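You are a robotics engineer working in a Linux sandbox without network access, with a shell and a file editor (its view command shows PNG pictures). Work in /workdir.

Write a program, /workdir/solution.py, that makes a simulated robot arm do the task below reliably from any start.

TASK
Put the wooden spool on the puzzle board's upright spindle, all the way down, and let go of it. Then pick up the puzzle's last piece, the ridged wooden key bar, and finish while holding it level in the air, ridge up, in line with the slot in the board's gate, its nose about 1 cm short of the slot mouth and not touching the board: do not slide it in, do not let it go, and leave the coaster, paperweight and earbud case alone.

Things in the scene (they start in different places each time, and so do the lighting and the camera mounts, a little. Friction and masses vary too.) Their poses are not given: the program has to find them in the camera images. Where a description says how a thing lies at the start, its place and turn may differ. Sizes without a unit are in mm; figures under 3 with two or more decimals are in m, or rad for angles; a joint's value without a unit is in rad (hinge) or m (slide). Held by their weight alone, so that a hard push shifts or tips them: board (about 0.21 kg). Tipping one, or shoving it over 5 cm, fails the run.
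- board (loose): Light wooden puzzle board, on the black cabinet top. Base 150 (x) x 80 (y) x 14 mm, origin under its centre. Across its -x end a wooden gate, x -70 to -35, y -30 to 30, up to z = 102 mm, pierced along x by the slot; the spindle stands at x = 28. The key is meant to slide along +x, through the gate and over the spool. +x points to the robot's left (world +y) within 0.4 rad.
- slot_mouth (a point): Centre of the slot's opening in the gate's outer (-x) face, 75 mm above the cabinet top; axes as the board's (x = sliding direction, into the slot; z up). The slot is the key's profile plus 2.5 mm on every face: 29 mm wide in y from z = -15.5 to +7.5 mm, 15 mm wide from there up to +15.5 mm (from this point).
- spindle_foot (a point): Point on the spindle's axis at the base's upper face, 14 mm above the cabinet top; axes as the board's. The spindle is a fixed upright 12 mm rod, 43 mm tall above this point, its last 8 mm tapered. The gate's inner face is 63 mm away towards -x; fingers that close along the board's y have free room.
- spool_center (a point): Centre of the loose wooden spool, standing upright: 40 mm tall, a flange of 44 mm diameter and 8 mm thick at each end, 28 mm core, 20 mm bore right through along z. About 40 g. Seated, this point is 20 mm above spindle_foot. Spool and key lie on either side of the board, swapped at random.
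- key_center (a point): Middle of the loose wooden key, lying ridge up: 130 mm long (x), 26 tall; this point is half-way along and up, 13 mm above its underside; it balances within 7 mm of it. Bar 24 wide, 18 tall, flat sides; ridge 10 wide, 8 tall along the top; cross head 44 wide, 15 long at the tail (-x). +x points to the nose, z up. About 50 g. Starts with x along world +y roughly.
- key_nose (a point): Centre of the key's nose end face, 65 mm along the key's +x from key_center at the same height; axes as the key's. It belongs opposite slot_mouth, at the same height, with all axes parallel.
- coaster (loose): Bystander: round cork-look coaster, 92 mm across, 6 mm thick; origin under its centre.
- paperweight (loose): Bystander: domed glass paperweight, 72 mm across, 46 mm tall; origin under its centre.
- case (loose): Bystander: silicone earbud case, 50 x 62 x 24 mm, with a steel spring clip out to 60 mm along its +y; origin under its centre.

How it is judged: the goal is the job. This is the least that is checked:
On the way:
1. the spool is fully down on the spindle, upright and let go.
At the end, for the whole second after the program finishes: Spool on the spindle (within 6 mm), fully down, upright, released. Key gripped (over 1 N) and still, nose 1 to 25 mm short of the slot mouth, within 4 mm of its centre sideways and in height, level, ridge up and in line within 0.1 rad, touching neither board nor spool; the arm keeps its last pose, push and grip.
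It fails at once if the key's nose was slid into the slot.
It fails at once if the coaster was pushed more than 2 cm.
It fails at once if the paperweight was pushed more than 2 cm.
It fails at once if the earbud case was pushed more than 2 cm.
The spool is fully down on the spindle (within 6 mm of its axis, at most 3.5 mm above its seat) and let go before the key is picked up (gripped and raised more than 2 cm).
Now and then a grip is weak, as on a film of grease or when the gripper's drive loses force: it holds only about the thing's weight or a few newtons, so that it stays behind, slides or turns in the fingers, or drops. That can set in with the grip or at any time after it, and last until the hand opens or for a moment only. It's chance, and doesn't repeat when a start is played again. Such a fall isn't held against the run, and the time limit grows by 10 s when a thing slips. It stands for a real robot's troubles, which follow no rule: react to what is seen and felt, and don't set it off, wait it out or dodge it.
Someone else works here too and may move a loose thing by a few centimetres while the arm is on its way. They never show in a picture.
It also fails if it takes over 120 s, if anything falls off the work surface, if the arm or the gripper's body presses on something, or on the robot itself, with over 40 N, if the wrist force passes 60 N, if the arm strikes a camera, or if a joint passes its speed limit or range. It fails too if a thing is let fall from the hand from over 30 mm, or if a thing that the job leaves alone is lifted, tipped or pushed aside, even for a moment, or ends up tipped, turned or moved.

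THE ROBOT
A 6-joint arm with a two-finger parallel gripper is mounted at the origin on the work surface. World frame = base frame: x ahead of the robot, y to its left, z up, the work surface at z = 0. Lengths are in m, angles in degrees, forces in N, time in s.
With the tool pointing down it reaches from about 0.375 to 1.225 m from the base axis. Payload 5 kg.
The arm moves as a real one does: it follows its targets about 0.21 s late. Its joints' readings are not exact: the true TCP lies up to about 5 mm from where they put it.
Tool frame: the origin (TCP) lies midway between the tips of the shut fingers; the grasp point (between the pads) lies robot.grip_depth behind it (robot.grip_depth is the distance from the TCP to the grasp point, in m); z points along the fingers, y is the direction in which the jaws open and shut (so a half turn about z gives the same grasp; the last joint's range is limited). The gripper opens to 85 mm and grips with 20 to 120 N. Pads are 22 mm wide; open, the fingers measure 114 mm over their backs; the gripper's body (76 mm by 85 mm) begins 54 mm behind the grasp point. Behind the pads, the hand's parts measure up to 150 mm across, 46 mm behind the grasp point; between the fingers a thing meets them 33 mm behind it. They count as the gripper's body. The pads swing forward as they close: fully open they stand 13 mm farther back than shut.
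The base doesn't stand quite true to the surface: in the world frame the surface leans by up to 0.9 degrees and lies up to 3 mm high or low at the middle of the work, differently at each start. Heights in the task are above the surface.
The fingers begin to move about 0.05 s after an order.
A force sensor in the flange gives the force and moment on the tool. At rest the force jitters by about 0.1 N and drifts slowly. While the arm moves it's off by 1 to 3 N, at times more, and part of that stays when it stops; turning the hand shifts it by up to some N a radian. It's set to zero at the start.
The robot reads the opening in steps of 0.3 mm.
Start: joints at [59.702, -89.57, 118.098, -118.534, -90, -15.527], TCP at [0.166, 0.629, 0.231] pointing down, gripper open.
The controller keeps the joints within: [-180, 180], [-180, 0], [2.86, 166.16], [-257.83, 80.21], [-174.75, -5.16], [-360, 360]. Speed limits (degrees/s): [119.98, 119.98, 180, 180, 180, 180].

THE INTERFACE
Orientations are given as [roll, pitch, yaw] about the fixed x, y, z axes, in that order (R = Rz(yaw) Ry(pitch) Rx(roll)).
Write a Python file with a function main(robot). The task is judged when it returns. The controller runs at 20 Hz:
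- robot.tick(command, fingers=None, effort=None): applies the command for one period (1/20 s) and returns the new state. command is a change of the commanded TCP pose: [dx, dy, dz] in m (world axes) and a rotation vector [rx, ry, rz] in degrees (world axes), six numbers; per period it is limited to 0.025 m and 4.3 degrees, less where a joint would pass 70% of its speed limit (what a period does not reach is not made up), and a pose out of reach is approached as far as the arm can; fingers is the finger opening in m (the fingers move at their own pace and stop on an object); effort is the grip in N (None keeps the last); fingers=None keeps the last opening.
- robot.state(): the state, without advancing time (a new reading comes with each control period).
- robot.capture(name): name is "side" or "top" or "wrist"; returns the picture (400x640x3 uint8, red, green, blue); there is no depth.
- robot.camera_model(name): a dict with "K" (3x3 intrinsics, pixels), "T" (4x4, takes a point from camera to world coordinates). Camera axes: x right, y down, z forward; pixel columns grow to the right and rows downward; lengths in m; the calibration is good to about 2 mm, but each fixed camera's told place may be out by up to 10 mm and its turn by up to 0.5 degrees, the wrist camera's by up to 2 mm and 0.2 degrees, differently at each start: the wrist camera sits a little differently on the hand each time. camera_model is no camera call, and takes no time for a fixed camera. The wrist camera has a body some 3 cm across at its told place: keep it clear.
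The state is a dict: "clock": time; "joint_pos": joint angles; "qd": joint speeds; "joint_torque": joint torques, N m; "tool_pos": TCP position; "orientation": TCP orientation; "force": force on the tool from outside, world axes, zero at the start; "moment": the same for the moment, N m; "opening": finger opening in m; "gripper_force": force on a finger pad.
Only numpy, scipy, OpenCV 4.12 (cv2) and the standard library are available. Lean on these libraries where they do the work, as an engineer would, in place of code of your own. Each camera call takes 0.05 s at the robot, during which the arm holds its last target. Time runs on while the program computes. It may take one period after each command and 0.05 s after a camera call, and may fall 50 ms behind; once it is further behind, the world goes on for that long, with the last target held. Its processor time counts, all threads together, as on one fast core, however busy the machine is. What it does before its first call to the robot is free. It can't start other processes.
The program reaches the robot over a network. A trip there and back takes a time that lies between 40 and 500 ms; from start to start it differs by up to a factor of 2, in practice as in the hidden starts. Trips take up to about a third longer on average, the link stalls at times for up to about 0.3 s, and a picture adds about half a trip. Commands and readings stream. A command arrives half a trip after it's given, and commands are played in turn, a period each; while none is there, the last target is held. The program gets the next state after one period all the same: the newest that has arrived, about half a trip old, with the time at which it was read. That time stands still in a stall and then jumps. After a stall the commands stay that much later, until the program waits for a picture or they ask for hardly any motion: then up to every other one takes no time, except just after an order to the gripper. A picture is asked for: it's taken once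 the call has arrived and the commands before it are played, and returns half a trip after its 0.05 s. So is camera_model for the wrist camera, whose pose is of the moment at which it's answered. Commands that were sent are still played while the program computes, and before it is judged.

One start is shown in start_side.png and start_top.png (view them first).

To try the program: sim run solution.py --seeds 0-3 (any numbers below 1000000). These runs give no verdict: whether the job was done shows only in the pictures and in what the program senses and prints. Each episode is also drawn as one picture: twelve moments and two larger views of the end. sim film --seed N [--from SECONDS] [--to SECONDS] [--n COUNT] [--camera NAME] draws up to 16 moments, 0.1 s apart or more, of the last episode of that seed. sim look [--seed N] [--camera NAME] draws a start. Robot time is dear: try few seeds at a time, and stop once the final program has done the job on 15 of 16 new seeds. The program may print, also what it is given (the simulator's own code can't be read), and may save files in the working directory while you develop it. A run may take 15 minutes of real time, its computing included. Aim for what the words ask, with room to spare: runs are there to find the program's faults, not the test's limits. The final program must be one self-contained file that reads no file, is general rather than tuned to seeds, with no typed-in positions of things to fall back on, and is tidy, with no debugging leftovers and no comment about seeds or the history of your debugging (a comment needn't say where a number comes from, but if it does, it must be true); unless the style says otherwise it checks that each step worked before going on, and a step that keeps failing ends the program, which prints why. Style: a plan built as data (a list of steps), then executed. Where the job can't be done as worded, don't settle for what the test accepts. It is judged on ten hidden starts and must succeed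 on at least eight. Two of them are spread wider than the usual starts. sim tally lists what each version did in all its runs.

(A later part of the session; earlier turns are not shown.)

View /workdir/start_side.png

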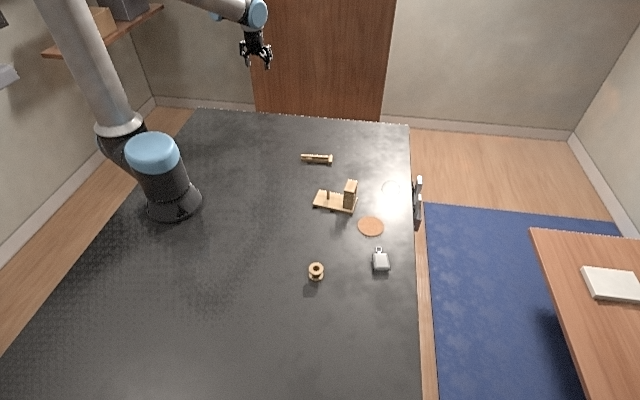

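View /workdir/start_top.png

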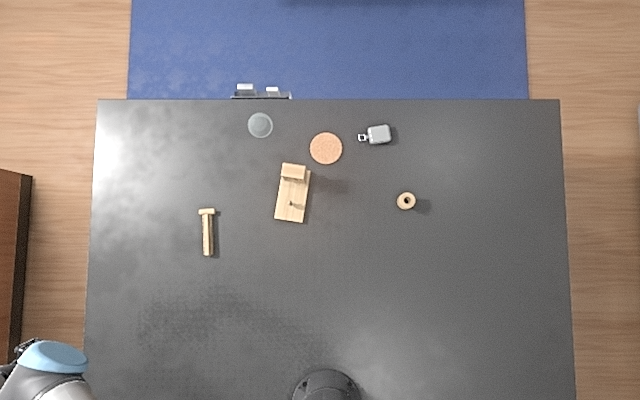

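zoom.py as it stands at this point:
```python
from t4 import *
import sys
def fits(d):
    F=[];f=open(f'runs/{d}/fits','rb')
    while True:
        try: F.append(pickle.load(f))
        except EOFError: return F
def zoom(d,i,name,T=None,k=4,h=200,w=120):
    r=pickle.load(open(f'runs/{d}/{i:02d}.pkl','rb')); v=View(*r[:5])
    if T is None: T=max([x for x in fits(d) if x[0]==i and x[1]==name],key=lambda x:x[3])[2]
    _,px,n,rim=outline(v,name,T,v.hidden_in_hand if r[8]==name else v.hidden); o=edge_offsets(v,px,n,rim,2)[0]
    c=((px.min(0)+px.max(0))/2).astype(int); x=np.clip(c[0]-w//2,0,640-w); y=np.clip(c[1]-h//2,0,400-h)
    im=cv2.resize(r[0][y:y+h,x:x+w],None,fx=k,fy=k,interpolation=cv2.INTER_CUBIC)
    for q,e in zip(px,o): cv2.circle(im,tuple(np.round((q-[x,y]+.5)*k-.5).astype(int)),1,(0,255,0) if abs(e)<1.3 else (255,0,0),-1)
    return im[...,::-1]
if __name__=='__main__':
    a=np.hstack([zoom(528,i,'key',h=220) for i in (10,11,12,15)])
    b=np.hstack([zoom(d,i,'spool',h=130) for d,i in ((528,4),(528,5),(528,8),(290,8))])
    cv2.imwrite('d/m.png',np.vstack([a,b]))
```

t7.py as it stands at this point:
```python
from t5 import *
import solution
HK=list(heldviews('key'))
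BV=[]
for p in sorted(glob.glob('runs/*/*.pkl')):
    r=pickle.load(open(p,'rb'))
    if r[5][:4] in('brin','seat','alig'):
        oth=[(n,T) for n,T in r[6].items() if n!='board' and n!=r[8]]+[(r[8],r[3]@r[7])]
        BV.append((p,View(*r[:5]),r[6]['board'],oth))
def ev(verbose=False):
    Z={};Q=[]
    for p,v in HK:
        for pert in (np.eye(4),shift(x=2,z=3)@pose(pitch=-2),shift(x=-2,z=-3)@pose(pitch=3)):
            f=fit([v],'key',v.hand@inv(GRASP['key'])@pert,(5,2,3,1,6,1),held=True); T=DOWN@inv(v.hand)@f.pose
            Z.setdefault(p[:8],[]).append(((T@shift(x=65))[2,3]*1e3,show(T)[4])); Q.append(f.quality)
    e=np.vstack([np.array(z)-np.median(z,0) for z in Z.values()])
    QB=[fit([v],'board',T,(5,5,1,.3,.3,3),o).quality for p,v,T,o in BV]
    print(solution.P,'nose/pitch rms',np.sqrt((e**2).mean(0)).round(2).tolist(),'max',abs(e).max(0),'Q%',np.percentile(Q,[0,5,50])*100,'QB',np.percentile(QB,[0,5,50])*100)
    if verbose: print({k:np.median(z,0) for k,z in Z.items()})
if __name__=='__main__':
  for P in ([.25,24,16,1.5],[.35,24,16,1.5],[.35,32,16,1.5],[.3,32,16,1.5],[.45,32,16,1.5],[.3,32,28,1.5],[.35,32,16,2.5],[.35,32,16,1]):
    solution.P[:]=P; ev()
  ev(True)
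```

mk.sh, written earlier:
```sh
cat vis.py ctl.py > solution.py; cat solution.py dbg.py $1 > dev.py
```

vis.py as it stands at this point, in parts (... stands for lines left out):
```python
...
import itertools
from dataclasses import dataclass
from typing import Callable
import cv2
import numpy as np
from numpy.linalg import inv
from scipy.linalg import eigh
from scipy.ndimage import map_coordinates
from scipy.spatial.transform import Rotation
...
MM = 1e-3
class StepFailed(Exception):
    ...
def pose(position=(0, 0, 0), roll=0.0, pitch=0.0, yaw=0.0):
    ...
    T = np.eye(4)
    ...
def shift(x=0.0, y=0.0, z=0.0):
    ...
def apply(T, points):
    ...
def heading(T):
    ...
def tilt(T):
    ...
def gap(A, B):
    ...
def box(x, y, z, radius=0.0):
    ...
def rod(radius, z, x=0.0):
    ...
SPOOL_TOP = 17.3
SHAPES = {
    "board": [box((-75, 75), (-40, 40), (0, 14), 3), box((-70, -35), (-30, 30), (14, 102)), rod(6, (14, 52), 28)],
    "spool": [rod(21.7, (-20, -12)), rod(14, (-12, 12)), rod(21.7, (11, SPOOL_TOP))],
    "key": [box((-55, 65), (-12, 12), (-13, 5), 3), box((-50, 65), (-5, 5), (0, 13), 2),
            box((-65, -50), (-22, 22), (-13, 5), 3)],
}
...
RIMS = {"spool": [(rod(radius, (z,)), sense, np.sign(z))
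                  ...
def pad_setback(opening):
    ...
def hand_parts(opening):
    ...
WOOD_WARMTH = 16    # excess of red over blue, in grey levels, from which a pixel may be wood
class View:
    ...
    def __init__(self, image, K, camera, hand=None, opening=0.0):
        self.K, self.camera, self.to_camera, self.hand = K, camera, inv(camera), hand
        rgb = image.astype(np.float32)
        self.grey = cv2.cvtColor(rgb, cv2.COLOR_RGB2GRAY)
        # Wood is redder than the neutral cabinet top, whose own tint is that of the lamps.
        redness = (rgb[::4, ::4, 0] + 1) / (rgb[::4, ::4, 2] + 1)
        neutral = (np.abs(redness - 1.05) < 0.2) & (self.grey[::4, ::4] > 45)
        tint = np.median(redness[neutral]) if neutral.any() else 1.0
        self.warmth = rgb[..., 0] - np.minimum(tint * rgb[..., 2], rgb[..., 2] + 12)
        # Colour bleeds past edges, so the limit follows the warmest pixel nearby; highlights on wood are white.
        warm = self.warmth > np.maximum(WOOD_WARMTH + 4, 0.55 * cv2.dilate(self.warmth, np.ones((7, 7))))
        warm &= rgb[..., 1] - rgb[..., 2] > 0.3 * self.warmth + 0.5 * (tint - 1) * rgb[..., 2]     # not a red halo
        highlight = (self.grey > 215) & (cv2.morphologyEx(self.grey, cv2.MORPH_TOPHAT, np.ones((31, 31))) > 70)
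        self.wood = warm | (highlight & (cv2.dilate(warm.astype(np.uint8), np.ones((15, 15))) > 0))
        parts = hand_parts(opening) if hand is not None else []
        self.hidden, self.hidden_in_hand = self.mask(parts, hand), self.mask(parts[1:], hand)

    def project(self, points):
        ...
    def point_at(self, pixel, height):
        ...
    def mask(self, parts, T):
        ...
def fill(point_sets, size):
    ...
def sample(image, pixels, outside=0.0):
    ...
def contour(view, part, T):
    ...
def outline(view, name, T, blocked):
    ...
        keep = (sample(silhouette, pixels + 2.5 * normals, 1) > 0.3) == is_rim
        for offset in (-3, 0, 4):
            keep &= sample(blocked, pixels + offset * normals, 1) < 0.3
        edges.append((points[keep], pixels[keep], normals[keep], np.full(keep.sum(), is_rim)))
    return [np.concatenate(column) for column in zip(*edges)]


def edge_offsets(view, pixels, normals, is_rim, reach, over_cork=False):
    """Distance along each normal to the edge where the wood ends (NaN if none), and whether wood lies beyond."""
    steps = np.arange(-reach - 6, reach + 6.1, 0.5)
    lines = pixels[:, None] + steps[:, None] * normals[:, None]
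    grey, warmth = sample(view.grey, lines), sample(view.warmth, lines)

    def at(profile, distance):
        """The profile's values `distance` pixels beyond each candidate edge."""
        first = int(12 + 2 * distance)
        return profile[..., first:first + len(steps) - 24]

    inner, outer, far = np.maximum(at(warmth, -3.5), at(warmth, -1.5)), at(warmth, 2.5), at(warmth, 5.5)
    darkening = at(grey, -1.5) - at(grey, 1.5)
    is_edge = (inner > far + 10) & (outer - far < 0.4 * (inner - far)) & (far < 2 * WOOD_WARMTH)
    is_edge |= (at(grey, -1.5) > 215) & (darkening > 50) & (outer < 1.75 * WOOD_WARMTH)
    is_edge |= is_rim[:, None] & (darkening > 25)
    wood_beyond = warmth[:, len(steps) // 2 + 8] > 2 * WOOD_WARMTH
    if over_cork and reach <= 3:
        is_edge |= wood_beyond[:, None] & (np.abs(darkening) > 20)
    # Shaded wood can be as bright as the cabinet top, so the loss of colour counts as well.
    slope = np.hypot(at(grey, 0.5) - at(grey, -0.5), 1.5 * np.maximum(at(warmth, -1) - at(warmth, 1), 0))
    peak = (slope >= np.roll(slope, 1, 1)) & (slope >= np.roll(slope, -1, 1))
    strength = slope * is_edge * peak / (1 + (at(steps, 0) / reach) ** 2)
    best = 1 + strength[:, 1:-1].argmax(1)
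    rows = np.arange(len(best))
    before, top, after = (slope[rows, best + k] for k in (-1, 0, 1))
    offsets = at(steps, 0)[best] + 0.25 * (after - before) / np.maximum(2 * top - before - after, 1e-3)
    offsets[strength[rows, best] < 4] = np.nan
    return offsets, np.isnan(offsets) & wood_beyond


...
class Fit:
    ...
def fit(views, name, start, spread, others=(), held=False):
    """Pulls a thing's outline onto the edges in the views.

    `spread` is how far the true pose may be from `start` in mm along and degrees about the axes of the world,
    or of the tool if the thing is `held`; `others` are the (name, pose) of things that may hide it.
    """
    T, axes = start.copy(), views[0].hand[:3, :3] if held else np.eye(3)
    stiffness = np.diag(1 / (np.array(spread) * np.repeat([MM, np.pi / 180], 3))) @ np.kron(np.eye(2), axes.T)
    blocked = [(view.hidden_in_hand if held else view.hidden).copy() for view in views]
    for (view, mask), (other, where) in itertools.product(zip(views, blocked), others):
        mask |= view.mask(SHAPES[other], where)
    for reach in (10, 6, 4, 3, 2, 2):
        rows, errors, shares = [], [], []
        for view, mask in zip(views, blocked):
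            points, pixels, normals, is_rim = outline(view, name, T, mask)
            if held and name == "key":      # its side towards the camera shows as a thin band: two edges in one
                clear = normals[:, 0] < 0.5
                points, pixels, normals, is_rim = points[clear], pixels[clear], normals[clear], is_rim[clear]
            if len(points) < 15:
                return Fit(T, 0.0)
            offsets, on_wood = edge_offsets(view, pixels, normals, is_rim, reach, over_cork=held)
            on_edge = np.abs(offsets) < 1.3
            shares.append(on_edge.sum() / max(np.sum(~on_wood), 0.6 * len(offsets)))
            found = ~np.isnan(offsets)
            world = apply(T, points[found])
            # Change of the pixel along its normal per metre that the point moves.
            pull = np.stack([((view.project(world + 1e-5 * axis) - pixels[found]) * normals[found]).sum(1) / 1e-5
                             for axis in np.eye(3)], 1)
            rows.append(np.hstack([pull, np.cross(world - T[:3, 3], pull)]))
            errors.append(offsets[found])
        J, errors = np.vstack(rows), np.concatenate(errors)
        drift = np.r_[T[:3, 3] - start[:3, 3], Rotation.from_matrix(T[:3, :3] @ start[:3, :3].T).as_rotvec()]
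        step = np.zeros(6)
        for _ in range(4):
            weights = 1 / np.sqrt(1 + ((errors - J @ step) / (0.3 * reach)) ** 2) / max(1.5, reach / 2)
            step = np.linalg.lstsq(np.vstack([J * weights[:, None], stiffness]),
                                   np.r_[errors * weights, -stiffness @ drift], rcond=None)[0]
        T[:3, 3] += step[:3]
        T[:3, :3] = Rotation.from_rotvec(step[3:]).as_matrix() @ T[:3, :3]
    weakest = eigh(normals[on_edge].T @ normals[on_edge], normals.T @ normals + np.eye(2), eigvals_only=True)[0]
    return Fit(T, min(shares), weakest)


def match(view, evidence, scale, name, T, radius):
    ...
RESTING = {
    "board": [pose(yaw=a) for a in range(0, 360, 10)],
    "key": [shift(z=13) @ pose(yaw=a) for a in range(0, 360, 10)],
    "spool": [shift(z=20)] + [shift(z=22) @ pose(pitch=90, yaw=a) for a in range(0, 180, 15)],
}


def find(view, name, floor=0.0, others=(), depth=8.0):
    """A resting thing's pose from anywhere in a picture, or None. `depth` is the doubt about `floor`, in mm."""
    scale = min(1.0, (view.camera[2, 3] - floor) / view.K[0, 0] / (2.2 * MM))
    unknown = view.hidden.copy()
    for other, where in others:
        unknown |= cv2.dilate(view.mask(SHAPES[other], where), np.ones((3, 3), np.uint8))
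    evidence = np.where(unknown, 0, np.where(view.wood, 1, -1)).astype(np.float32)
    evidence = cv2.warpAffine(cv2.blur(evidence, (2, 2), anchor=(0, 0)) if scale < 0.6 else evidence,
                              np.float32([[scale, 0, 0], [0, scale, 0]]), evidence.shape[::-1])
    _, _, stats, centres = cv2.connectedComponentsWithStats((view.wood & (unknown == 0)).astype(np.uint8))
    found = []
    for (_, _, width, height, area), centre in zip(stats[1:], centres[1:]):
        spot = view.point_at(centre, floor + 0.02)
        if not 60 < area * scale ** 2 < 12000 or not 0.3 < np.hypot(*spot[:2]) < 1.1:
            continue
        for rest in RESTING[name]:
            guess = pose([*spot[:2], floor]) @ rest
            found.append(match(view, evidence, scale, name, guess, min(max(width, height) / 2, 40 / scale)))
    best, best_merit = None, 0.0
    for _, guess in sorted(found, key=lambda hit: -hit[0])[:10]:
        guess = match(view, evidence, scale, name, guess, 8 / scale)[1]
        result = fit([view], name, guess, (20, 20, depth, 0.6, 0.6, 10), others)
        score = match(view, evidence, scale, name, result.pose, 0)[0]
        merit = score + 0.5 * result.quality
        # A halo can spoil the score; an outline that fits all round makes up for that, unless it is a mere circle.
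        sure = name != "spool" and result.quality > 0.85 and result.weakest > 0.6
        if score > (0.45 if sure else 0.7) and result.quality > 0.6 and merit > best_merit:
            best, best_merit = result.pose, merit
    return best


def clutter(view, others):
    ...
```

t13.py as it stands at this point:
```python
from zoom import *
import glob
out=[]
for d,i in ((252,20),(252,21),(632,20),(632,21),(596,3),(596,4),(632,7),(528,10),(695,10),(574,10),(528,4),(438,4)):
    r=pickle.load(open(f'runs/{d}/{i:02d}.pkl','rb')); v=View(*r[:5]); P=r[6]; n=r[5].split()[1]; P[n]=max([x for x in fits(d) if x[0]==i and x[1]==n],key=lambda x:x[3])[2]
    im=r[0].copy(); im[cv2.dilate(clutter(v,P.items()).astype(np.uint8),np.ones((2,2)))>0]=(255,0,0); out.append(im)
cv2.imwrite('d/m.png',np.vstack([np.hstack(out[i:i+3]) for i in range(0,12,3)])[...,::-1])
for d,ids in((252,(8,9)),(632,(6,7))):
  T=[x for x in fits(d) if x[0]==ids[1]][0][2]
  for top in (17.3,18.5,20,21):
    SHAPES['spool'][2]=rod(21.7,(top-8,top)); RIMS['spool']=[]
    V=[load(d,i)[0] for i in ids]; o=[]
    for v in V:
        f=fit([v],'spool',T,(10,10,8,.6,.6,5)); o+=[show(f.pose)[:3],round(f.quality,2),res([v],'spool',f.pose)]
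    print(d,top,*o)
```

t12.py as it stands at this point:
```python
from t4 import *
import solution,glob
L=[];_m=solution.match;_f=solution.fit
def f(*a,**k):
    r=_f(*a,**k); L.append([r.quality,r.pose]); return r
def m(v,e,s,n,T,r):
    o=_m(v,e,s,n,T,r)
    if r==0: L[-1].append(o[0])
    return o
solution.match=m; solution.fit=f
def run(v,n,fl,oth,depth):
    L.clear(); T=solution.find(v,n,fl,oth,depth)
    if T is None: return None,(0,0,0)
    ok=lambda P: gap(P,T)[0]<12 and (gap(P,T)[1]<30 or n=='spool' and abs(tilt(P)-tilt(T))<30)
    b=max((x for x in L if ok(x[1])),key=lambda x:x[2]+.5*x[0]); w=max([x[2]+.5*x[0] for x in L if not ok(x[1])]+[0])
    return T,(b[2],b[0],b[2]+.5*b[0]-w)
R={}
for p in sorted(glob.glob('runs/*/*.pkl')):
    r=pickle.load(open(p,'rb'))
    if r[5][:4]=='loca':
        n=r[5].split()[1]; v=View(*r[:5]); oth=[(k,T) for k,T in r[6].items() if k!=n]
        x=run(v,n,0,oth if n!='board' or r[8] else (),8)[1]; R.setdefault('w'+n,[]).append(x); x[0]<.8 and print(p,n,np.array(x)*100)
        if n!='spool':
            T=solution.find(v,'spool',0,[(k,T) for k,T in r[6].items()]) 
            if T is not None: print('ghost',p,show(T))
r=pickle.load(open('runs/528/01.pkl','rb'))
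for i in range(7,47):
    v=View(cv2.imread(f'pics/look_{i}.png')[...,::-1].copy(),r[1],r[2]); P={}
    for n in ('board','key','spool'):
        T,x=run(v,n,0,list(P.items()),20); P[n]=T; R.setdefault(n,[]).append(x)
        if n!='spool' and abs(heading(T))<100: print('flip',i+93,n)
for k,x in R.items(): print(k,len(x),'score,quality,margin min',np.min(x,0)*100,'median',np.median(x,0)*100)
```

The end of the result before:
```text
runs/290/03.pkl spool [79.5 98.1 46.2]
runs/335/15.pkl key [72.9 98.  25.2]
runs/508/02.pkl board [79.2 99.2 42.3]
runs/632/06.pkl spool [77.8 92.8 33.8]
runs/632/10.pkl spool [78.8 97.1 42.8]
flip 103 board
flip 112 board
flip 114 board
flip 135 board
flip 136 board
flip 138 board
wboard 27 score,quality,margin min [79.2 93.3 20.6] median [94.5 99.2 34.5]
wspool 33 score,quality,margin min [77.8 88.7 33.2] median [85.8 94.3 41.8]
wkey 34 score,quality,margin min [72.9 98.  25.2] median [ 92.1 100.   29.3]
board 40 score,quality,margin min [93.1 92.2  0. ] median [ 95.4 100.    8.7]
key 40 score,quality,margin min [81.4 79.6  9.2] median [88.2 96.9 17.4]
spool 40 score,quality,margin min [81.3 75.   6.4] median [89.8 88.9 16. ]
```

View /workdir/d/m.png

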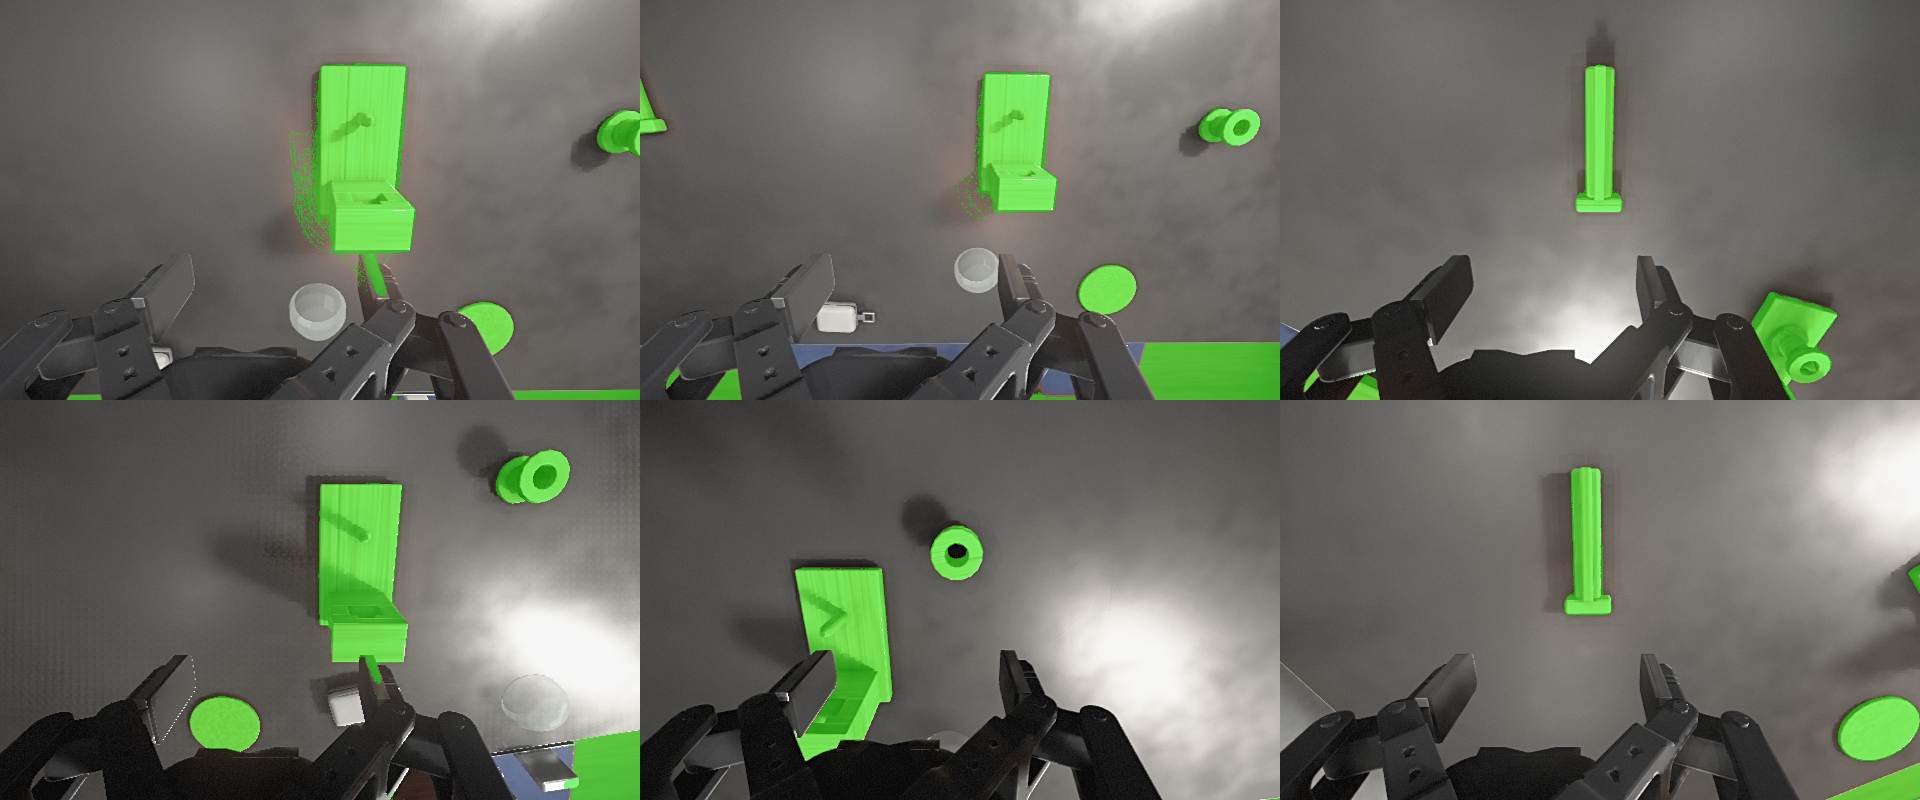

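```bash
cd /workdir; sed -i 's/(0.45 if sure else 0.7)/(0.45 if sure else 0.65)/' vis.py; sh mk.sh; python3 t12.py | grep -c ghost; sed -i '/^PLAN\[7\]/d; s/for d,l in ((-10,.nose.),(-80,.centre.)):/for d,l in ((-10,"nose"),):/' cal.py; sh mk.sh cal.py; sim run dev.py --seeds 2000,2015,2010 > d/log5; grep -vE "drawn|printed|stand|free" d/log5 | cut -c1-250
```

```text
1
seed 2000: stopped at 120.01 s: out of time (120.01 s, 2.67 s of it while the program computed)
  peaks (forces smoothed over 0.04 s; joint_speed as a share of its limit): {'wrist_N': 15.33, 'joint_speed': 0.53}; upsets: ['spool was moved 18 mm at 2.8 s']
    DIR runs/508
      0.0 survey:  b1:0.91
      4.9 locate board: [ 500.6   48.1    5.9    0.5   -0.  -179.4] b2:0.99
      9.7 locate spool: [486.  325.2  22.9  -0.   -0.1   1.2] s3:0.40
     12.0 approach spool: [486.6 325.6  22.8  -0.1   0.    0.9] s5:0.95
     16.1 grip spool: hand [  -0.3    0.7   15.6   -0.1    0.2 -179.8] o=43.0 g=30 s6:0.93
     18.1 lift spool: hand [  -0.2    0.7   15.6   -0.3    0.4 -179.8] o=43.0 g=30 s7:0.95 s7:0.95
     21.9 bring spool: hand [  -0.2    0.7   15.6   -0.4    0.6 -179.8] o=43.0 g=30 rel [  27.6   -0.7   90.     0.2    0.5 -179.9] B[ 500.7   48.6    6.8    0.6   -0.1 -179.4] s8:0.97 s8:0.97 b8:1.00 b9:0.94
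     28.7 seat spool: hand [  -0.2    0.7   15.6   -0.4    0.6 -179.8] o=43.0 g=31 rel [  27.8    0.1   33.3    0.2    0.4 -179.8] B[ 500.7   48.6    6.8    0.6   -0.1 -179.4] F[-0.4  0.4  6.9] 
     30.2 release spool: [ 472.8   48.7   40.8    0.6   -0.1 -179.4] 
     32.3 check spool: [ 471.6   48.6   38.9    0.6    0.  -179.5] rel [28.1 -2.5 33.   0.1 -0.  -0. ] B[ 499.8   46.     5.9    0.5    0.  -179.5] b10:1.00 s10:0.99
     34.9 locate key: [ 433.1 -436.4   25.2    0.     0.  -175.9] k11:0.72
     36.8 approach key: [ 433.7 -436.3   23.7    0.5   -0.  -176. ] k12:0.99
     41.0 grip key: hand [ 3.6  0.8  8.8  0.5 -0.   0. ] o=22.6 g=50 k13:0.99
     43.1 lift key: hand [ 4.   0.7  8.8  0.5 -0.   0.1] o=22.6 g=49 k14:0.97 k14:0.98
     60.8 bring key: hand [4.  0.7 8.8 0.5 0.  0.1] o=22.6 g=49 rel [-36.5  73.1 171.8  -0.   -0.1   0.2] B[ 500.2   48.2    6.2    0.5    0.1 -179.6] k15:1.00 k15:1.00 b15:0.98 k16:0.98 k16:1.00 b16:0.88 b17:0.99 b17:0.99
    60.8 s, bring key: the board is not to be seen where it should be
     69.3 locate key: [ 434.1 -436.9   24.4    0.    -0.  -176. ] k22:0.75
     71.2 approach key: [ 433.8 -436.9   24.2    0.6    0.1 -176. ] k23:1.00
     75.4 grip key: hand [3.6 0.7 8.8 0.5 0.1 0. ] o=22.6 g=50 k24:0.98
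     77.3 lift key: hand [ 3.6  0.7  8.7  0.5 -0.   0. ] o=22.6 g=49 k25:0.99 k25:0.99
     95.4 bring key: hand [3.6 0.7 8.8 0.6 0.  0. ] o=22.6 g=49 rel [-36.8  72.9 172.    0.1   0.1   0. ] B[ 499.8   48.1    6.1    0.5   -0.  -179.5] k26:1.00 k26:0.99 b26:0.98 k27:0.99 k27:1.00 b27:0.90 b28:0.99 b28:0.99
    95.4 s, bring key: the board is not to be seen where it should be
    103.9 locate key: [ 434.4 -437.5   25.3    0.     0.  -175.9] k33:0.73
    105.9 approach key: [ 434.1 -437.5   24.8    0.5    0.  -176.1] k34:1.00
    109.9 grip key: hand [3.7 0.5 8.7 0.5 0.  0. ] o=22.6 g=50 k35:0.97
    111.9 lift key: hand [ 3.8  0.5  8.6  0.5 -0.2  0. ] o=22.6 g=49 k36:0.99 k36:1.00
    119.8 bring key: hand [ 3.8  0.5  8.6  0.5 -0.2  0. ] o=22.6 g=49 rel [-37.2  72.6 172.    0.   -0.2   0.3] B[ 500.1   48.3    6.     0.5    0.  -179.5] k37:1.00 k37:1.00 b37:0.84 k38:1.00 k38:1.00 b38:0.69 b39:1.00 b39:1.00
seed 2015: ran (56.13 s, 0.88 s of it while the program computed)
  peaks (forces smoothed over 0.04 s; joint_speed as a share of its limit): {'wrist_N': 14.65, 'joint_speed': 0.56}; upsets: ['spool was moved 31 mm at 3.1 s']
    DIR runs/992
      0.0 survey:  b1:1.00
      5.0 locate board: [ 524.9   73.     1.1    0.6   -0.2 -158.4] b2:0.99
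      7.7 locate spool: [508.2 327.3  17.3  -0.2   0.2   1.2] s3:0.93
      9.6 approach spool: [508.3 327.   17.   -0.6   0.4   1.3] s4:0.96
     13.8 grip spool: hand [  0.2   1.6  16.3  -0.8   0.8 159.7] o=43.0 g=30 s5:0.94
     15.9 lift spool: hand [  0.3   1.5  16.3  -0.8   1.1 159.7] o=43.0 g=30 s6:0.93 s6:0.93
     19.7 bring spool: hand [  0.2   1.5  16.2  -0.8   1.  159.7] o=43.0 g=30 rel [ 27.9  -1.   90.2  -0.2   1.  159.8] B[ 526.7   73.6    1.6    0.6   -0.2 -158.6] s7:0.94 s7:0.94 b7:0.86 b8:0.89
     26.2 seat spool: hand [  0.2   1.5  16.2  -0.8   1.  159.7] o=43.0 g=31 rel [ 27.9   0.1  33.7  -0.2   1.  159.7] B[ 526.7   73.6    1.6    0.6   -0.2 -158.6] F[ 0.7 -0.2  4.7] 
     27.8 release spool: [ 500.6   63.8   35.7    0.6   -0.2 -158.6] 
     30.1 check spool: [ 499.7   64.5   33.1    0.7   -0.2 -158.6] rel [25.9 -2.4 32.3  0.1 -0.   0. ] B[ 524.7   71.3    0.8    0.6   -0.2 -158.6] b9:1.00 s9:0.99
     32.3 locate key: [ 461.6 -253.6   18.3    0.    -0.  -141.2] k10:1.00
     34.3 approach key: [ 462.  -253.5   17.     0.8   -0.1 -141.2] k11:0.98
     38.4 grip key: hand [ 4.   1.4  8.8  0.8 -0.1  0. ] o=22.6 g=50 k12:1.00
     40.5 lift key: hand [ 4.   1.4  8.8  0.8 -0.1  0. ] o=22.6 g=49 k13:0.99 k13:0.99
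     45.2 bring key: hand [ 4.1  1.4  8.9  0.8 -0.1  0.1] o=22.6 g=49 rel [-150.9    1.6   74.7   -0.5    0.    -0.1] B[ 525.    74.1    0.5    1.    -0.2 -158.4] k14:1.00 k14:1.00 b14:0.95 k15:0.97 k15:0.99 b15:1.00
     46.6 align key: hand [ 4.1  1.4  8.9  0.8 -0.1  0. ] o=22.6 g=49 rel [-144.8   -0.6   75.3   -0.     0.1    0.1] B[ 525.3   73.8    0.4    1.    -0.3 -158.5] k16:1.00 k16:1.00 b16:0.99
    TOUCH key on gate nose -1.0:0.3 -1.4:0.1 -1.6:0.3 -1.8:0.5 -1.9:1.0 -2.1:1.8 -2.2:2.4
    Done after 54.4 s: as seen, the spool is 0.6 mm off the spindle's axis and -1.4 mm from its seat; the key's nose is 9.8 mm short of the slot, -0.5 mm aside, +0.2 mm up, 0.1 degrees out of line, gripped with 50 N.
seed 2010: ran (54.41 s, 1.04 s of it while the program computed)
  peaks (forces smoothed over 0.04 s; joint_speed as a share of its limit): {'wrist_N': 19.16, 'joint_speed': 0.48}
    DIR runs/432
      0.0 survey:  b1:0.87
      5.0 locate board: [552.3  27.3  -1.4  -0.    0.1 168.6] b2:0.96
      7.5 locate spool: [508.  200.1  18.5   0.1  -0.2   0.3] s3:0.98
      9.4 approach spool: [508.  200.3  20.    0.2  -0.2   0.1] s4:0.88
     13.5 grip spool: hand [   0.4    0.2   16.7    0.2    0.3 -168.5] o=43.0 g=30 s5:0.80
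     15.5 lift spool: hand [   0.4    0.2   16.6    0.2    0.7 -168.5] o=42.6 g=30 s6:0.83 s6:0.81
     19.2 bring spool: hand [   0.3    0.1   16.6   -0.     1.  -168.4] o=42.6 g=30 rel [  28.2   -0.7   90.     0.     1.  -168.6] B[555.   27.2  -0.1   0.1   0.  168.2] s7:0.80 s7:0.80 b7:0.98 b8:0.97
     25.2 seat spool: hand [   0.3    0.1   16.6   -0.     1.  -168.4] o=42.6 g=31 rel [  27.9    0.    34.7    0.     1.  -168.4] B[555.   27.2  -0.1   0.1   0.  168.2] F[-2.  -1.4  5.5] 
     26.7 release spool: [527.6  33.   33.9   0.1   0.  168.2] 
     29.1 check spool: [526.6  33.5  32.4   0.1   0.3 168.3] rel [24.8 -1.6 33.2  0.   0.  -0. ] B[550.7  26.9  -0.7   0.    0.3 168.3] b9:0.91 s9:0.94
     31.6 locate key: [ 523.2 -434.2   12.8   -0.    -0.   133.2] k10:1.00
     33.6 approach key: [ 524.  -433.7   11.9   -0.3    0.1  133.3] k11:0.97
     37.6 grip key: hand [ 4.   0.2  8.8 -0.3  0.1 -0.1] o=22.6 g=50 k12:0.92
     39.9 lift key: hand [ 4.   0.   8.4 -0.3  0.3 -0.1] o=22.6 g=50 k13:0.92 k13:0.94
     44.9 bring key: hand [ 4.1  0.   8.4 -0.3  0.3 -0.1] o=22.6 g=50 rel [-151.2   -3.2   72.2    0.4   -0.3    0.1] B[552.5  28.   -1.3  -0.4   0.4 168.4] k14:0.80 k14:0.85 b14:0.70 k15:0.78 k15:0.77 k15:0.78 k15:0.43 k15:0.31
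     46.5 align key: hand [ 4.1 -0.   8.4 -0.3  0.3 -0.1] o=22.6 g=50 rel [-144.9   -0.3   74.9    0.     0.1   -0.1] B[552.3  27.5  -1.1  -0.4   0.4 168.5] k16:0.83 k16:0.87 b16:0.99
    TOUCH key on gate nose 1.5:-0.1 1.3:-0.1 1.1:-0.1 1.0:0.4 0.8:1.2 0.7:1.9 0.6:2.2
    Done after 52.7 s: as seen, the spool is 2.1 mm off the spindle's axis and -0.4 mm from its seat; the key's nose is 9.9 mm short of the slot, -0.4 mm aside, -0.2 mm up, 0.1 degrees out of line, gripped with 51 N.
3 run
```

```bash
cd /workdir; python3 t12.py | grep ghost; cat > t19.py <<'E'
from zoom import *
out=[]
for d,i,n in ((508,3,'spool'),(508,11,'key'),(508,16,'board'),(432,14,'board'),(432,15,'key')):
    r=pickle.load(open(f'runs/{d}/{i:02d}.pkl','rb')); v=View(*r[:5]); x=max([x for x in fits(d) if x[0]==i and x[1]==n],key=lambda x:x[3]); T=x[2]; im=r[0].copy()
    _,px,nn,rim=outline(v,n,T,v.hidden)
    for q,e in zip(px,edge_offsets(v,px,nn,rim,2)[0]): cv2.circle(im,tuple(np.round(q).astype(int)),1,(0,255,0) if abs(e)<1.3 else (0,0,255),-1)
    out.append(np.hstack([im[...,::-1],cv2.applyColorMap(np.clip(v.warmth*3+30,0,255).astype(np.uint8),cv2.COLORMAP_TURBO),np.dstack([v.wood*255]*3).astype(np.uint8)]))
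cv2.imwrite('d/m.png',np.vstack(out))
im=pickle.load(open('runs/508/16.pkl','rb'))[0]; print(im[100:125:2,260].T, im[50,150:200:3].T,sep='\n')
E
python3 t19.py
```

View /workdir/d/m.png

```text
[[194 192 192 177 169 165 165 165 161 160 157 158 154]
 [137 137 138 125 119 116 118 119 115 116 114 115 112]
 [108 108 110  99  95  94  96  97  94  95  93  95  92]]
[[162 166 172 174 179 181 223 244 241 241 241 243 243 243 244 243 244]
 [138 140 143 143 146 145 183 210 211 211 212 215 215 216 217 215 216]
 [128 128 130 129 131 126 153 170 169 168 169 172 172 173 174 172 173]]
```

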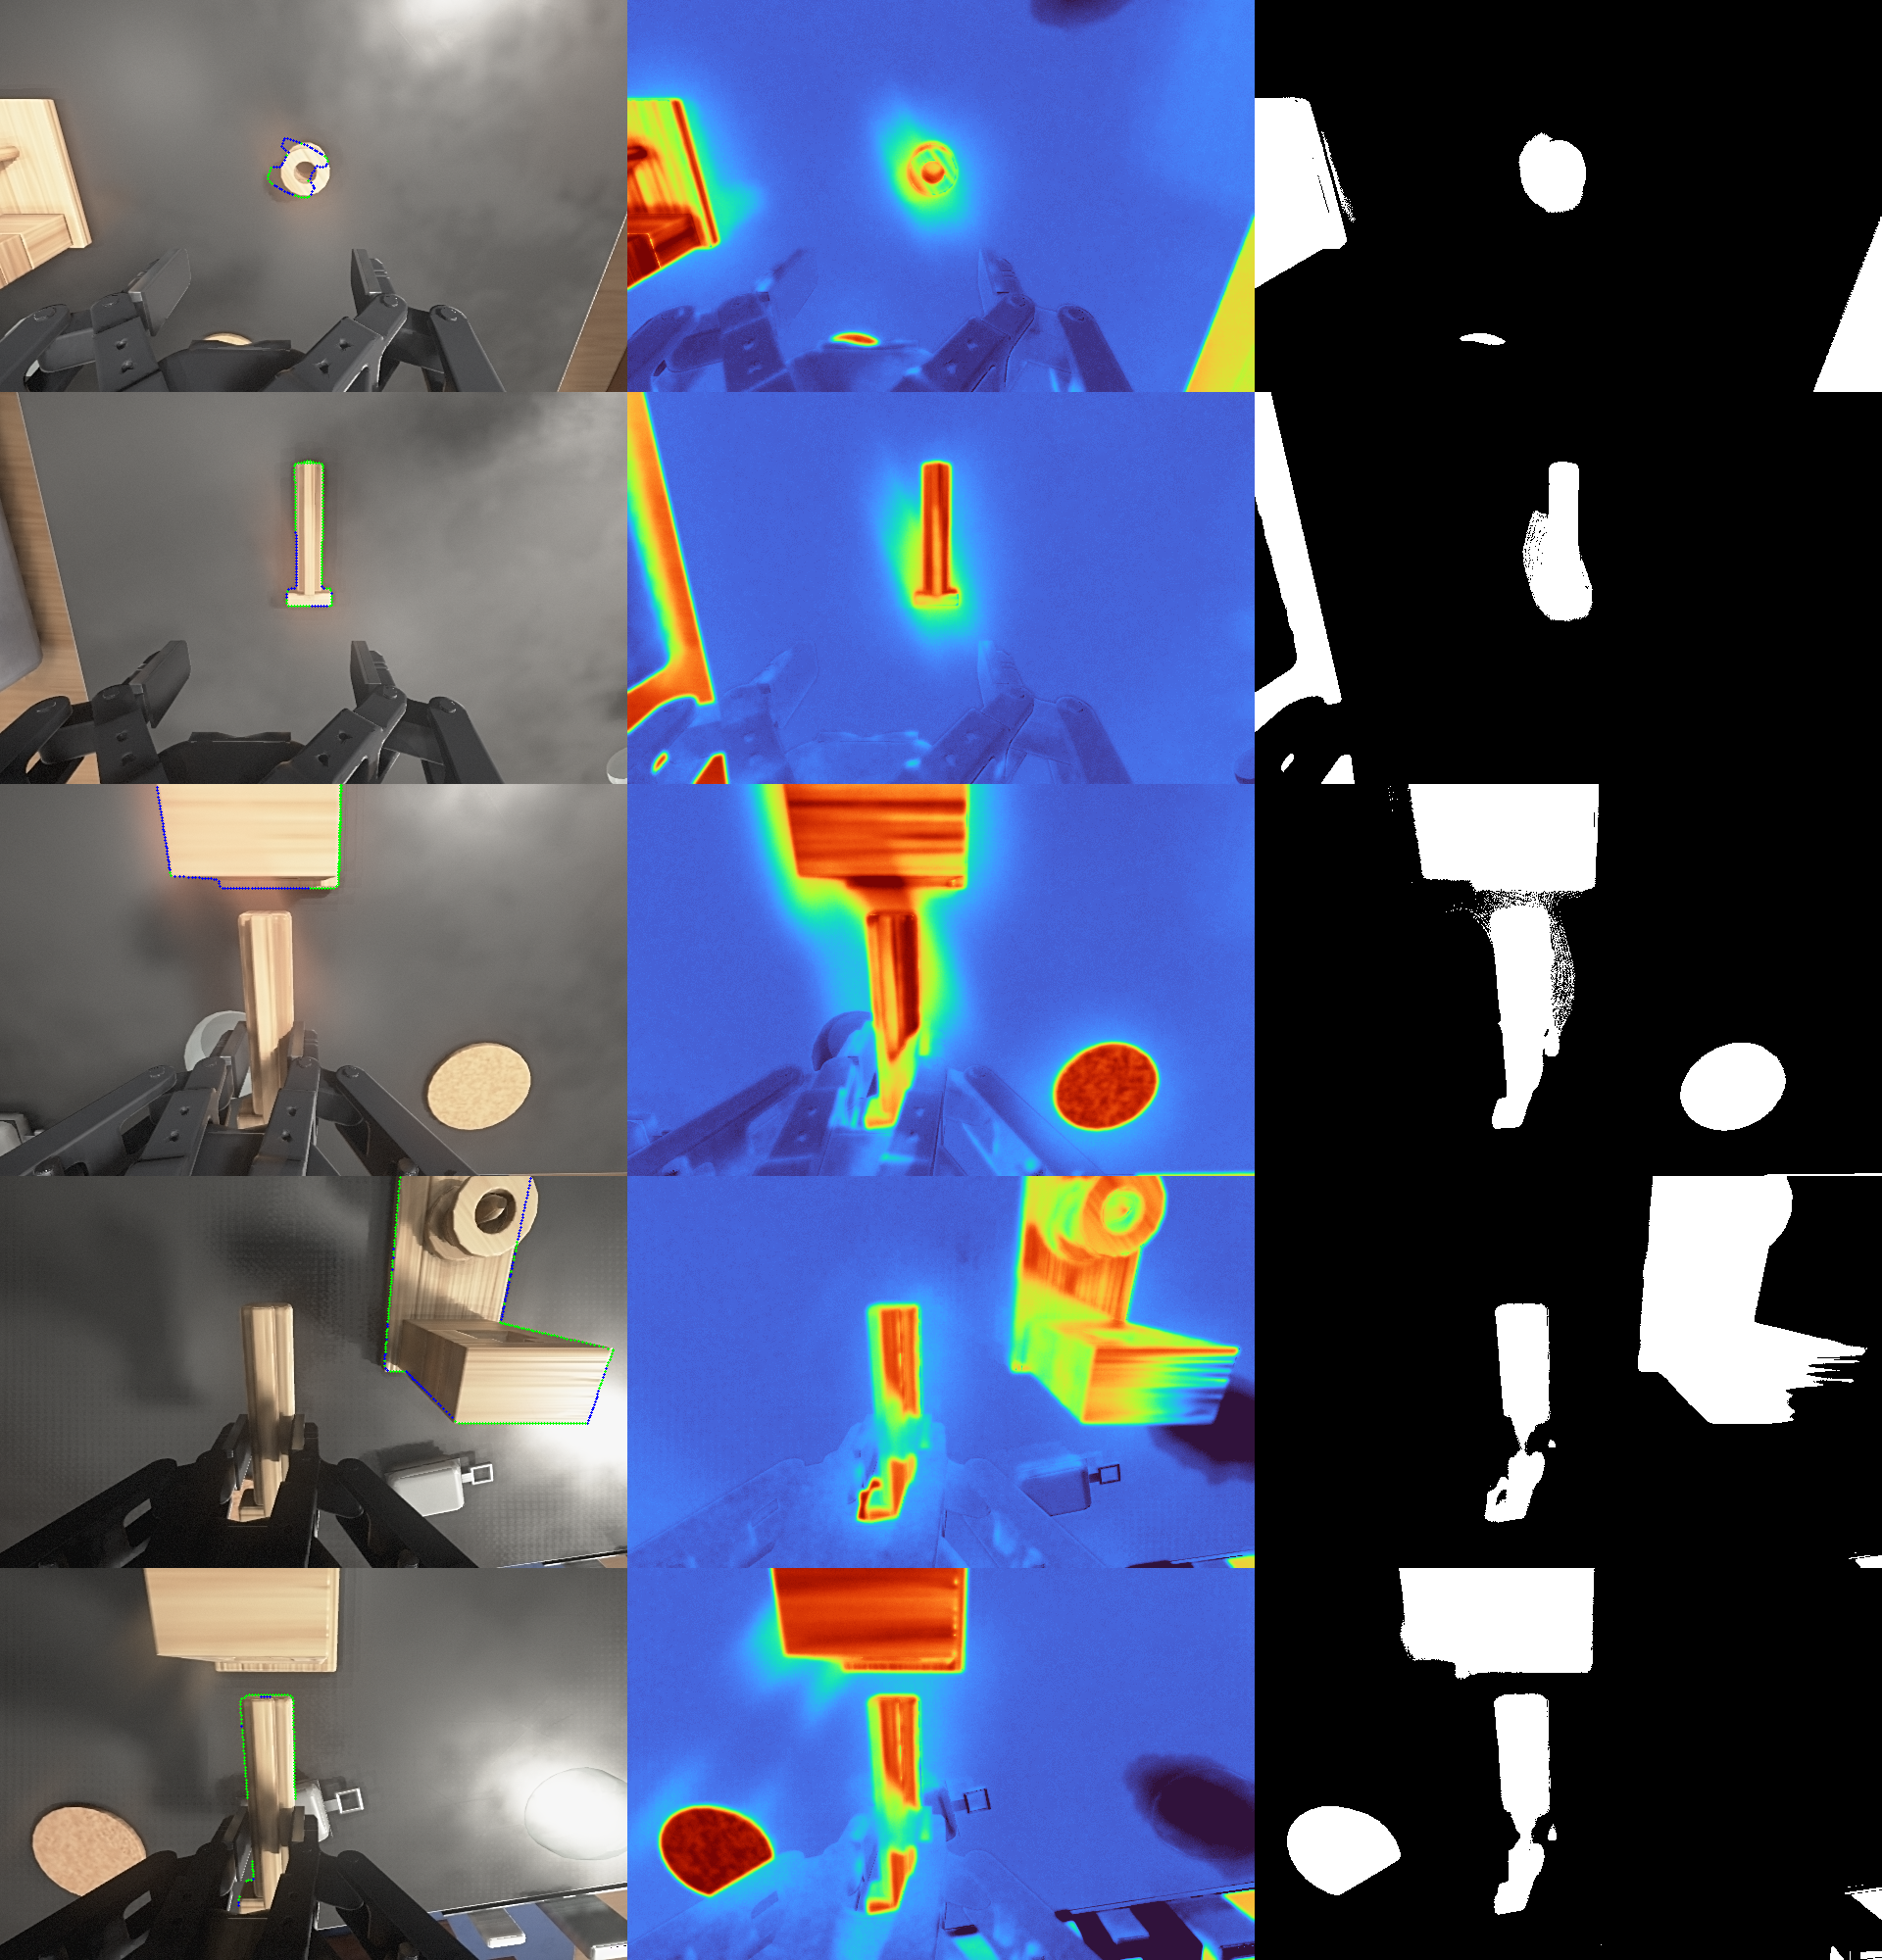

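```bash
cd /workdir; python3 - <<'E'
def rep(a,b):
    global s
    assert a in s,a
    s=s.replace(a,b)
s=open('vis.py').read()
rep("reach, over_cork=False):","reach):"); rep(", over_cork=held)",")")
rep("""    wood_beyond = warmth[:, len(steps) // 2 + 8] > 2 * WOOD_WARMTH
    if over_cork and reach <= 3:
        is_edge |= wood_beyond[:, None] & (np.abs(darkening) > 20)
""","""    # Against cork, or the wood's own glow in the glossy cabinet top, only the brightness tells.
    wood_beyond = warmth[:, len(steps) // 2 + 8] > 1.6 * WOOD_WARMTH
    is_edge |= wood_beyond[:, None] & (np.abs(darkening) > 20 if reach <= 3 else darkening > 45)
""")
rep("""        parts = hand_parts(opening) if hand is not None else []
""","""        self.lit_wood = self.wood & (self.grey > 0.75 * cv2.dilate(self.grey * self.wood, np.ones((61, 61))))
        parts = hand_parts(opening) if hand is not None else []
""")
rep('''def find(view, name, floor=0.0, others=(), depth=8.0):
    """A resting thing's pose from anywhere in a picture, or None. `depth` is the doubt about `floor`, in mm."""''','''def search(view, wood, name, floor, others, depth):
    """Yields the merit and the pose of each credible match of a resting thing with a mask of wood pixels."""''')
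rep("np.where(view.wood, 1, -1)","np.where(wood, 1, -1)"); rep("((view.wood & (unknown","((wood & (unknown")
rep("    best, best_merit = None, 0.0\n","")
rep("        merit = score + 0.5 * result.quality\n","")
rep(""" and merit > best_merit:
            best, best_merit = result.pose, merit
    return best
""",''':
            yield score + 0.5 * result.quality, result.pose


def find(view, name, floor=0.0, others=(), depth=8.0):
    """A resting thing's pose from anywhere in a picture, or None. `depth` is the doubt about `floor`, in mm."""
    hits = [hit for wood in (view.wood, view.lit_wood) for hit in search(view, wood, name, floor, others, depth)]
    return max(hits, key=lambda hit: hit[0])[1] if hits else None
''')
open('vis.py','w').write(s)
E
sh mk.sh; cat > t20.py <<'E'
from t7 import *
R=[(fit([v],'board',T,(5,5,1,.3,.3,3),o),p,T) for p,v,T,o in BV]; print(len(R),np.percentile([r.quality for r,*_ in R],[0,2,10,50])*100,np.percentile([r.weakest for r,*_ in R],[0,2,10,50])*100)
print([(p,round(r.quality,2),round(r.weakest,2)) for r,p,T in R if r.quality<.8 or r.weakest<.5])
for d in (shift(x=15),shift(x=-15),shift(x=30),shift(x=-30),shift(y=20),shift(y=-20),shift(x=-50)):
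    R=[(fit([v],'board',T@d,(5,5,1,.3,.3,3),o),T,p) for p,v,T,o in BV]; print('false accept',[(p,round(r.quality,2),round(r.weakest,2)) for r,T,p in R if r.quality>.55 and r.weakest>.3 and gap(r.pose,T)[0]>6])
for p in sorted(glob.glob('runs/*/*.pkl')):
    r=pickle.load(open(p,'rb'))
    if r[5]=='check spool':
        v=View(*r[:5]); B=fit([v],'board',r[6]['board'],(5,5,1,.3,.3,3),[('spool',r[6]['spool'])]).pose; f=fit([v],'spool',B@SEAT,(3,3,4,.3,.3,1)); print(f'{f.quality:.2f}/{show(inv(B@SEAT)@f.pose)[2]:.1f}',end=' ')
print('\nempty spindle')
for p in sorted(glob.glob('runs/*/02.pkl')):
    r=pickle.load(open(p,'rb')); v=View(*r[:5]); B=find(v,'board'); print(f'{fit([v],"spool",B@SEAT,(3,3,4,.3,.3,1)).quality:.2f}',end=' ')
E
(python3 t12.py > d/o1 &  python3 t18.py > d/o2 2>&1 & python3 t20.py > d/o3; wait); cat d/o1 d/o2 d/o3
```

```text
runs/290/03.pkl spool [79.5 98.1 42.3]
runs/335/15.pkl key [72.6 96.8 20.2]
runs/508/03.pkl spool [76.6 96.8 32.7]
runs/508/11.pkl key [61.5 98.4  2.7]
runs/508/22.pkl key [69.6 98.2  9.6]
runs/508/33.pkl key [67.8 96.8  7.5]
runs/632/06.pkl spool [78.4 91.6 29. ]
runs/632/10.pkl spool [78.8 97.1 41.9]
flip 103 board
flip 112 board
flip 114 board
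flip 136 board
flip 138 board
wboard 26 score,quality,margin min [85.1 96.3 17.1] median [94.5 99.1 32.7]
wspool 35 score,quality,margin min [76.6 88.7 29. ] median [85.8 94.9 38.8]
wkey 37 score,quality,margin min [61.5 96.8  2.7] median [ 91.7 100.   29.1]
board 40 score,quality,margin min [93.1 92.2  0. ] median [ 95.4 100.    8.3]
key 40 score,quality,margin min [83.1 79.6 10.1] median [88.2 97.7 15.9]
spool 40 score,quality,margin min [81.3 75.   3.1] median [89.8 88.9 13.6]
runs/432/14.pkl bring key [ 3.  -0.1  2.4  1.8 80.5] [ 4.   0.2  8.8 -0.3  0.1 -0.1]
runs/432/14.pkl bring key [ 3.  -0.1  2.4  1.8 80.5] [ 4.   0.2  8.8 -0.3  0.1 -0.1]
runs/432/16.pkl align key [ 0.9 -0.9  2.8 -0.3 81.9] [ 4.   0.2  8.8 -0.3  0.1 -0.1]
runs/432/14.pkl bring key [ 3.  -0.1  2.4  1.8 80.5] [ 4.   0.2  8.8 -0.3  0.1 -0.1]
390 mean [ 0.3 -0.2  0.2  0.  96.1] std [0.5 0.2 0.8 0.4 4.8] max [  3.    0.9   3.    1.9 100. ] minq 76.66666666666667
0 0 flagged 0.01 nose err of rest 0.2 0.6
1.5 0 flagged 0.45 nose err of rest 1.1 1.2
2.5 0 flagged 1.0 nose err of rest nan nan
0 1.5 flagged 0.34 nose err of rest 1.5 2.0
0 -1.5 flagged 0.02 nose err of rest 1.4 1.9
0 2.5 flagged 0.98 nose err of rest 2.5 2.5
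0 -2.5 flagged 0.68 nose err of rest 2.5 2.8
2 -2 flagged 0.14 nose err of rest 3.5 3.8
3 -3 flagged 0.98 nose err of rest 5.7 5.7
6 15 flagged 1.0 nose err of rest nan nan
10 -25 flagged 1.0 nose err of rest nan nan
149 [ 1.9 55.4 93.2 98.9] [-0.   3.3 75.9 95.5]
[('runs/432/14.pkl', np.float64(0.7), np.float64(0.61)), ('runs/434/11.pkl', np.float64(0.13), np.float64(0.02)), ('runs/434/12.pkl', np.float64(0.57), np.float64(0.03)), ('runs/434/20.pkl', np.float64(0.1), np.float64(0.03)), ('runs/434/21.pkl', np.float64(0.02), np.float64(-0.0))]
false accept [('runs/312/17.pkl', np.float64(1.0), np.float64(0.63)), ('runs/335/23.pkl', np.float64(0.9), np.float64(0.45)), ('runs/432/15.pkl', np.float64(0.98), np.float64(0.49)), ('runs/632/19.pkl', np.float64(0.71), np.float64(0.39)), ('runs/632/26.pkl', np.float64(0.67), np.float64(0.33)), ('runs/632/27.pkl', np.float64(0.99), np.float64(0.68)), ('runs/695/14.pkl', np.float64(0.95), np.float64(0.5)), ('runs/695/15.pkl', np.float64(0.99), np.float64(0.66)), ('runs/837/12.pkl', np.float64(0.82), np.float64(0.43))]
false accept [('runs/434/12.pkl', np.float64(0.87), np.float64(0.53)), ('runs/434/21.pkl', np.float64(0.58), np.float64(0.44))]
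false accept [('runs/177/12.pkl', np.float64(0.72), np.float64(0.57)), ('runs/252/14.pkl', np.float64(0.64), np.float64(0.55)), ('runs/369/20.pkl', np.float64(0.87), np.float64(0.49)), ('runs/392/14.pkl', np.float64(0.63), np.float64(0.51)), ('runs/432/14.pkl', np.float64(0.58), np.float64(0.34)), ('runs/502/12.pkl', np.float64(0.57), np.float64(0.5)), ('runs/508/15.pkl', np.float64(0.62), np.float64(0.33)), ('runs/508/17.pkl', np.float64(0.58), np.float64(0.4)), ('runs/508/19.pkl', np.float64(0.58), np.float64(0.41)), ('runs/508/21.pkl', np.float64(0.58), np.float64(0.39)), ('runs/508/28.pkl', np.float64(0.59), np.float64(0.43)), ('runs/508/30.pkl', np.float64(0.59), np.float64(0.4)), ('runs/508/32.pkl', np.float64(0.58), np.float64(0.43)), ('runs/508/37.pkl', np.float64(0.59), np.float64(0.31)), ('runs/674/12.pkl', np.float64(0.65), np.float64(0.56)), ('runs/674/13.pkl', np.float64(0.93), np.float64(0.48)), ('runs/674/14.pkl', np.float64(0.98), np.float64(0.43)), ('runs/674/15.pkl', np.float64(1.0), np.float64(0.54)), ('runs/812/12.pkl', np.float64(0.69), np.float64(0.55)), ('runs/837/12.pkl', np.float64(0.98), np.float64(0.51))]
false accept [('runs/434/12.pkl', np.float64(1.0), np.float64(0.98)), ('runs/434/20.pkl', np.float64(0.81), np.float64(0.69)), ('runs/434/21.pkl', np.float64(1.0), np.float64(0.98))]
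false accept [('runs/271/07.pkl', np.float64(0.57), np.float64(0.31)), ('runs/290/07.pkl', np.float64(0.59), np.float64(0.31)), ('runs/290/12.pkl', np.float64(0.63), np.float64(0.33)), ('runs/312/08.pkl', np.float64(0.6), np.float64(0.44)), ('runs/432/08.pkl', np.float64(0.57), np.float64(0.39)), ('runs/502/07.pkl', np.float64(0.61), np.float64(0.46)), ('runs/528/07.pkl', np.float64(0.61), np.float64(0.35)), ('runs/574/07.pkl', np.float64(0.6), np.float64(0.34)), ('runs/596/06.pkl', np.float64(0.56), np.float64(0.34)), ('runs/837/06.pkl', np.float64(0.63), np.float64(0.55)), ('runs/837/07.pkl', np.float64(0.58), np.float64(0.47)), ('runs/982/12.pkl', np.float64(0.66), np.float64(0.39))]
false accept [('runs/177/06.pkl', np.float64(0.67), np.float64(0.51)), ('runs/432/07.pkl', np.float64(0.58), np.float64(0.33))]
false accept [('runs/312/08.pkl', np.float64(0.82), np.float64(0.37)), ('runs/502/07.pkl', np.float64(0.87), np.float64(0.47))]
0.92/-0.5 0.97/-0.3 0.97/-0.3 0.92/-0.0 0.97/0.2 0.97/-1.0 0.98/0.5 0.91/1.0 0.97/-0.5 0.93/-0.0 0.90/-0.2 0.93/-0.8 0.96/-0.9 0.96/-0.7 0.94/-0.5 0.80/1.7 0.94/-0.4 0.98/0.2 0.92/-0.8 0.95/-0.4 0.96/-0.5 0.93/-1.6 
empty spindle
0.28 0.18 0.26 0.13 0.17 0.11 0.53 0.18 0.17 0.34 0.28 0.29 0.10 0.24 0.09 0.18 0.20 0.29 0.26 0.22 0.10 0.25 0.27 0.22 0.17 0.10
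```

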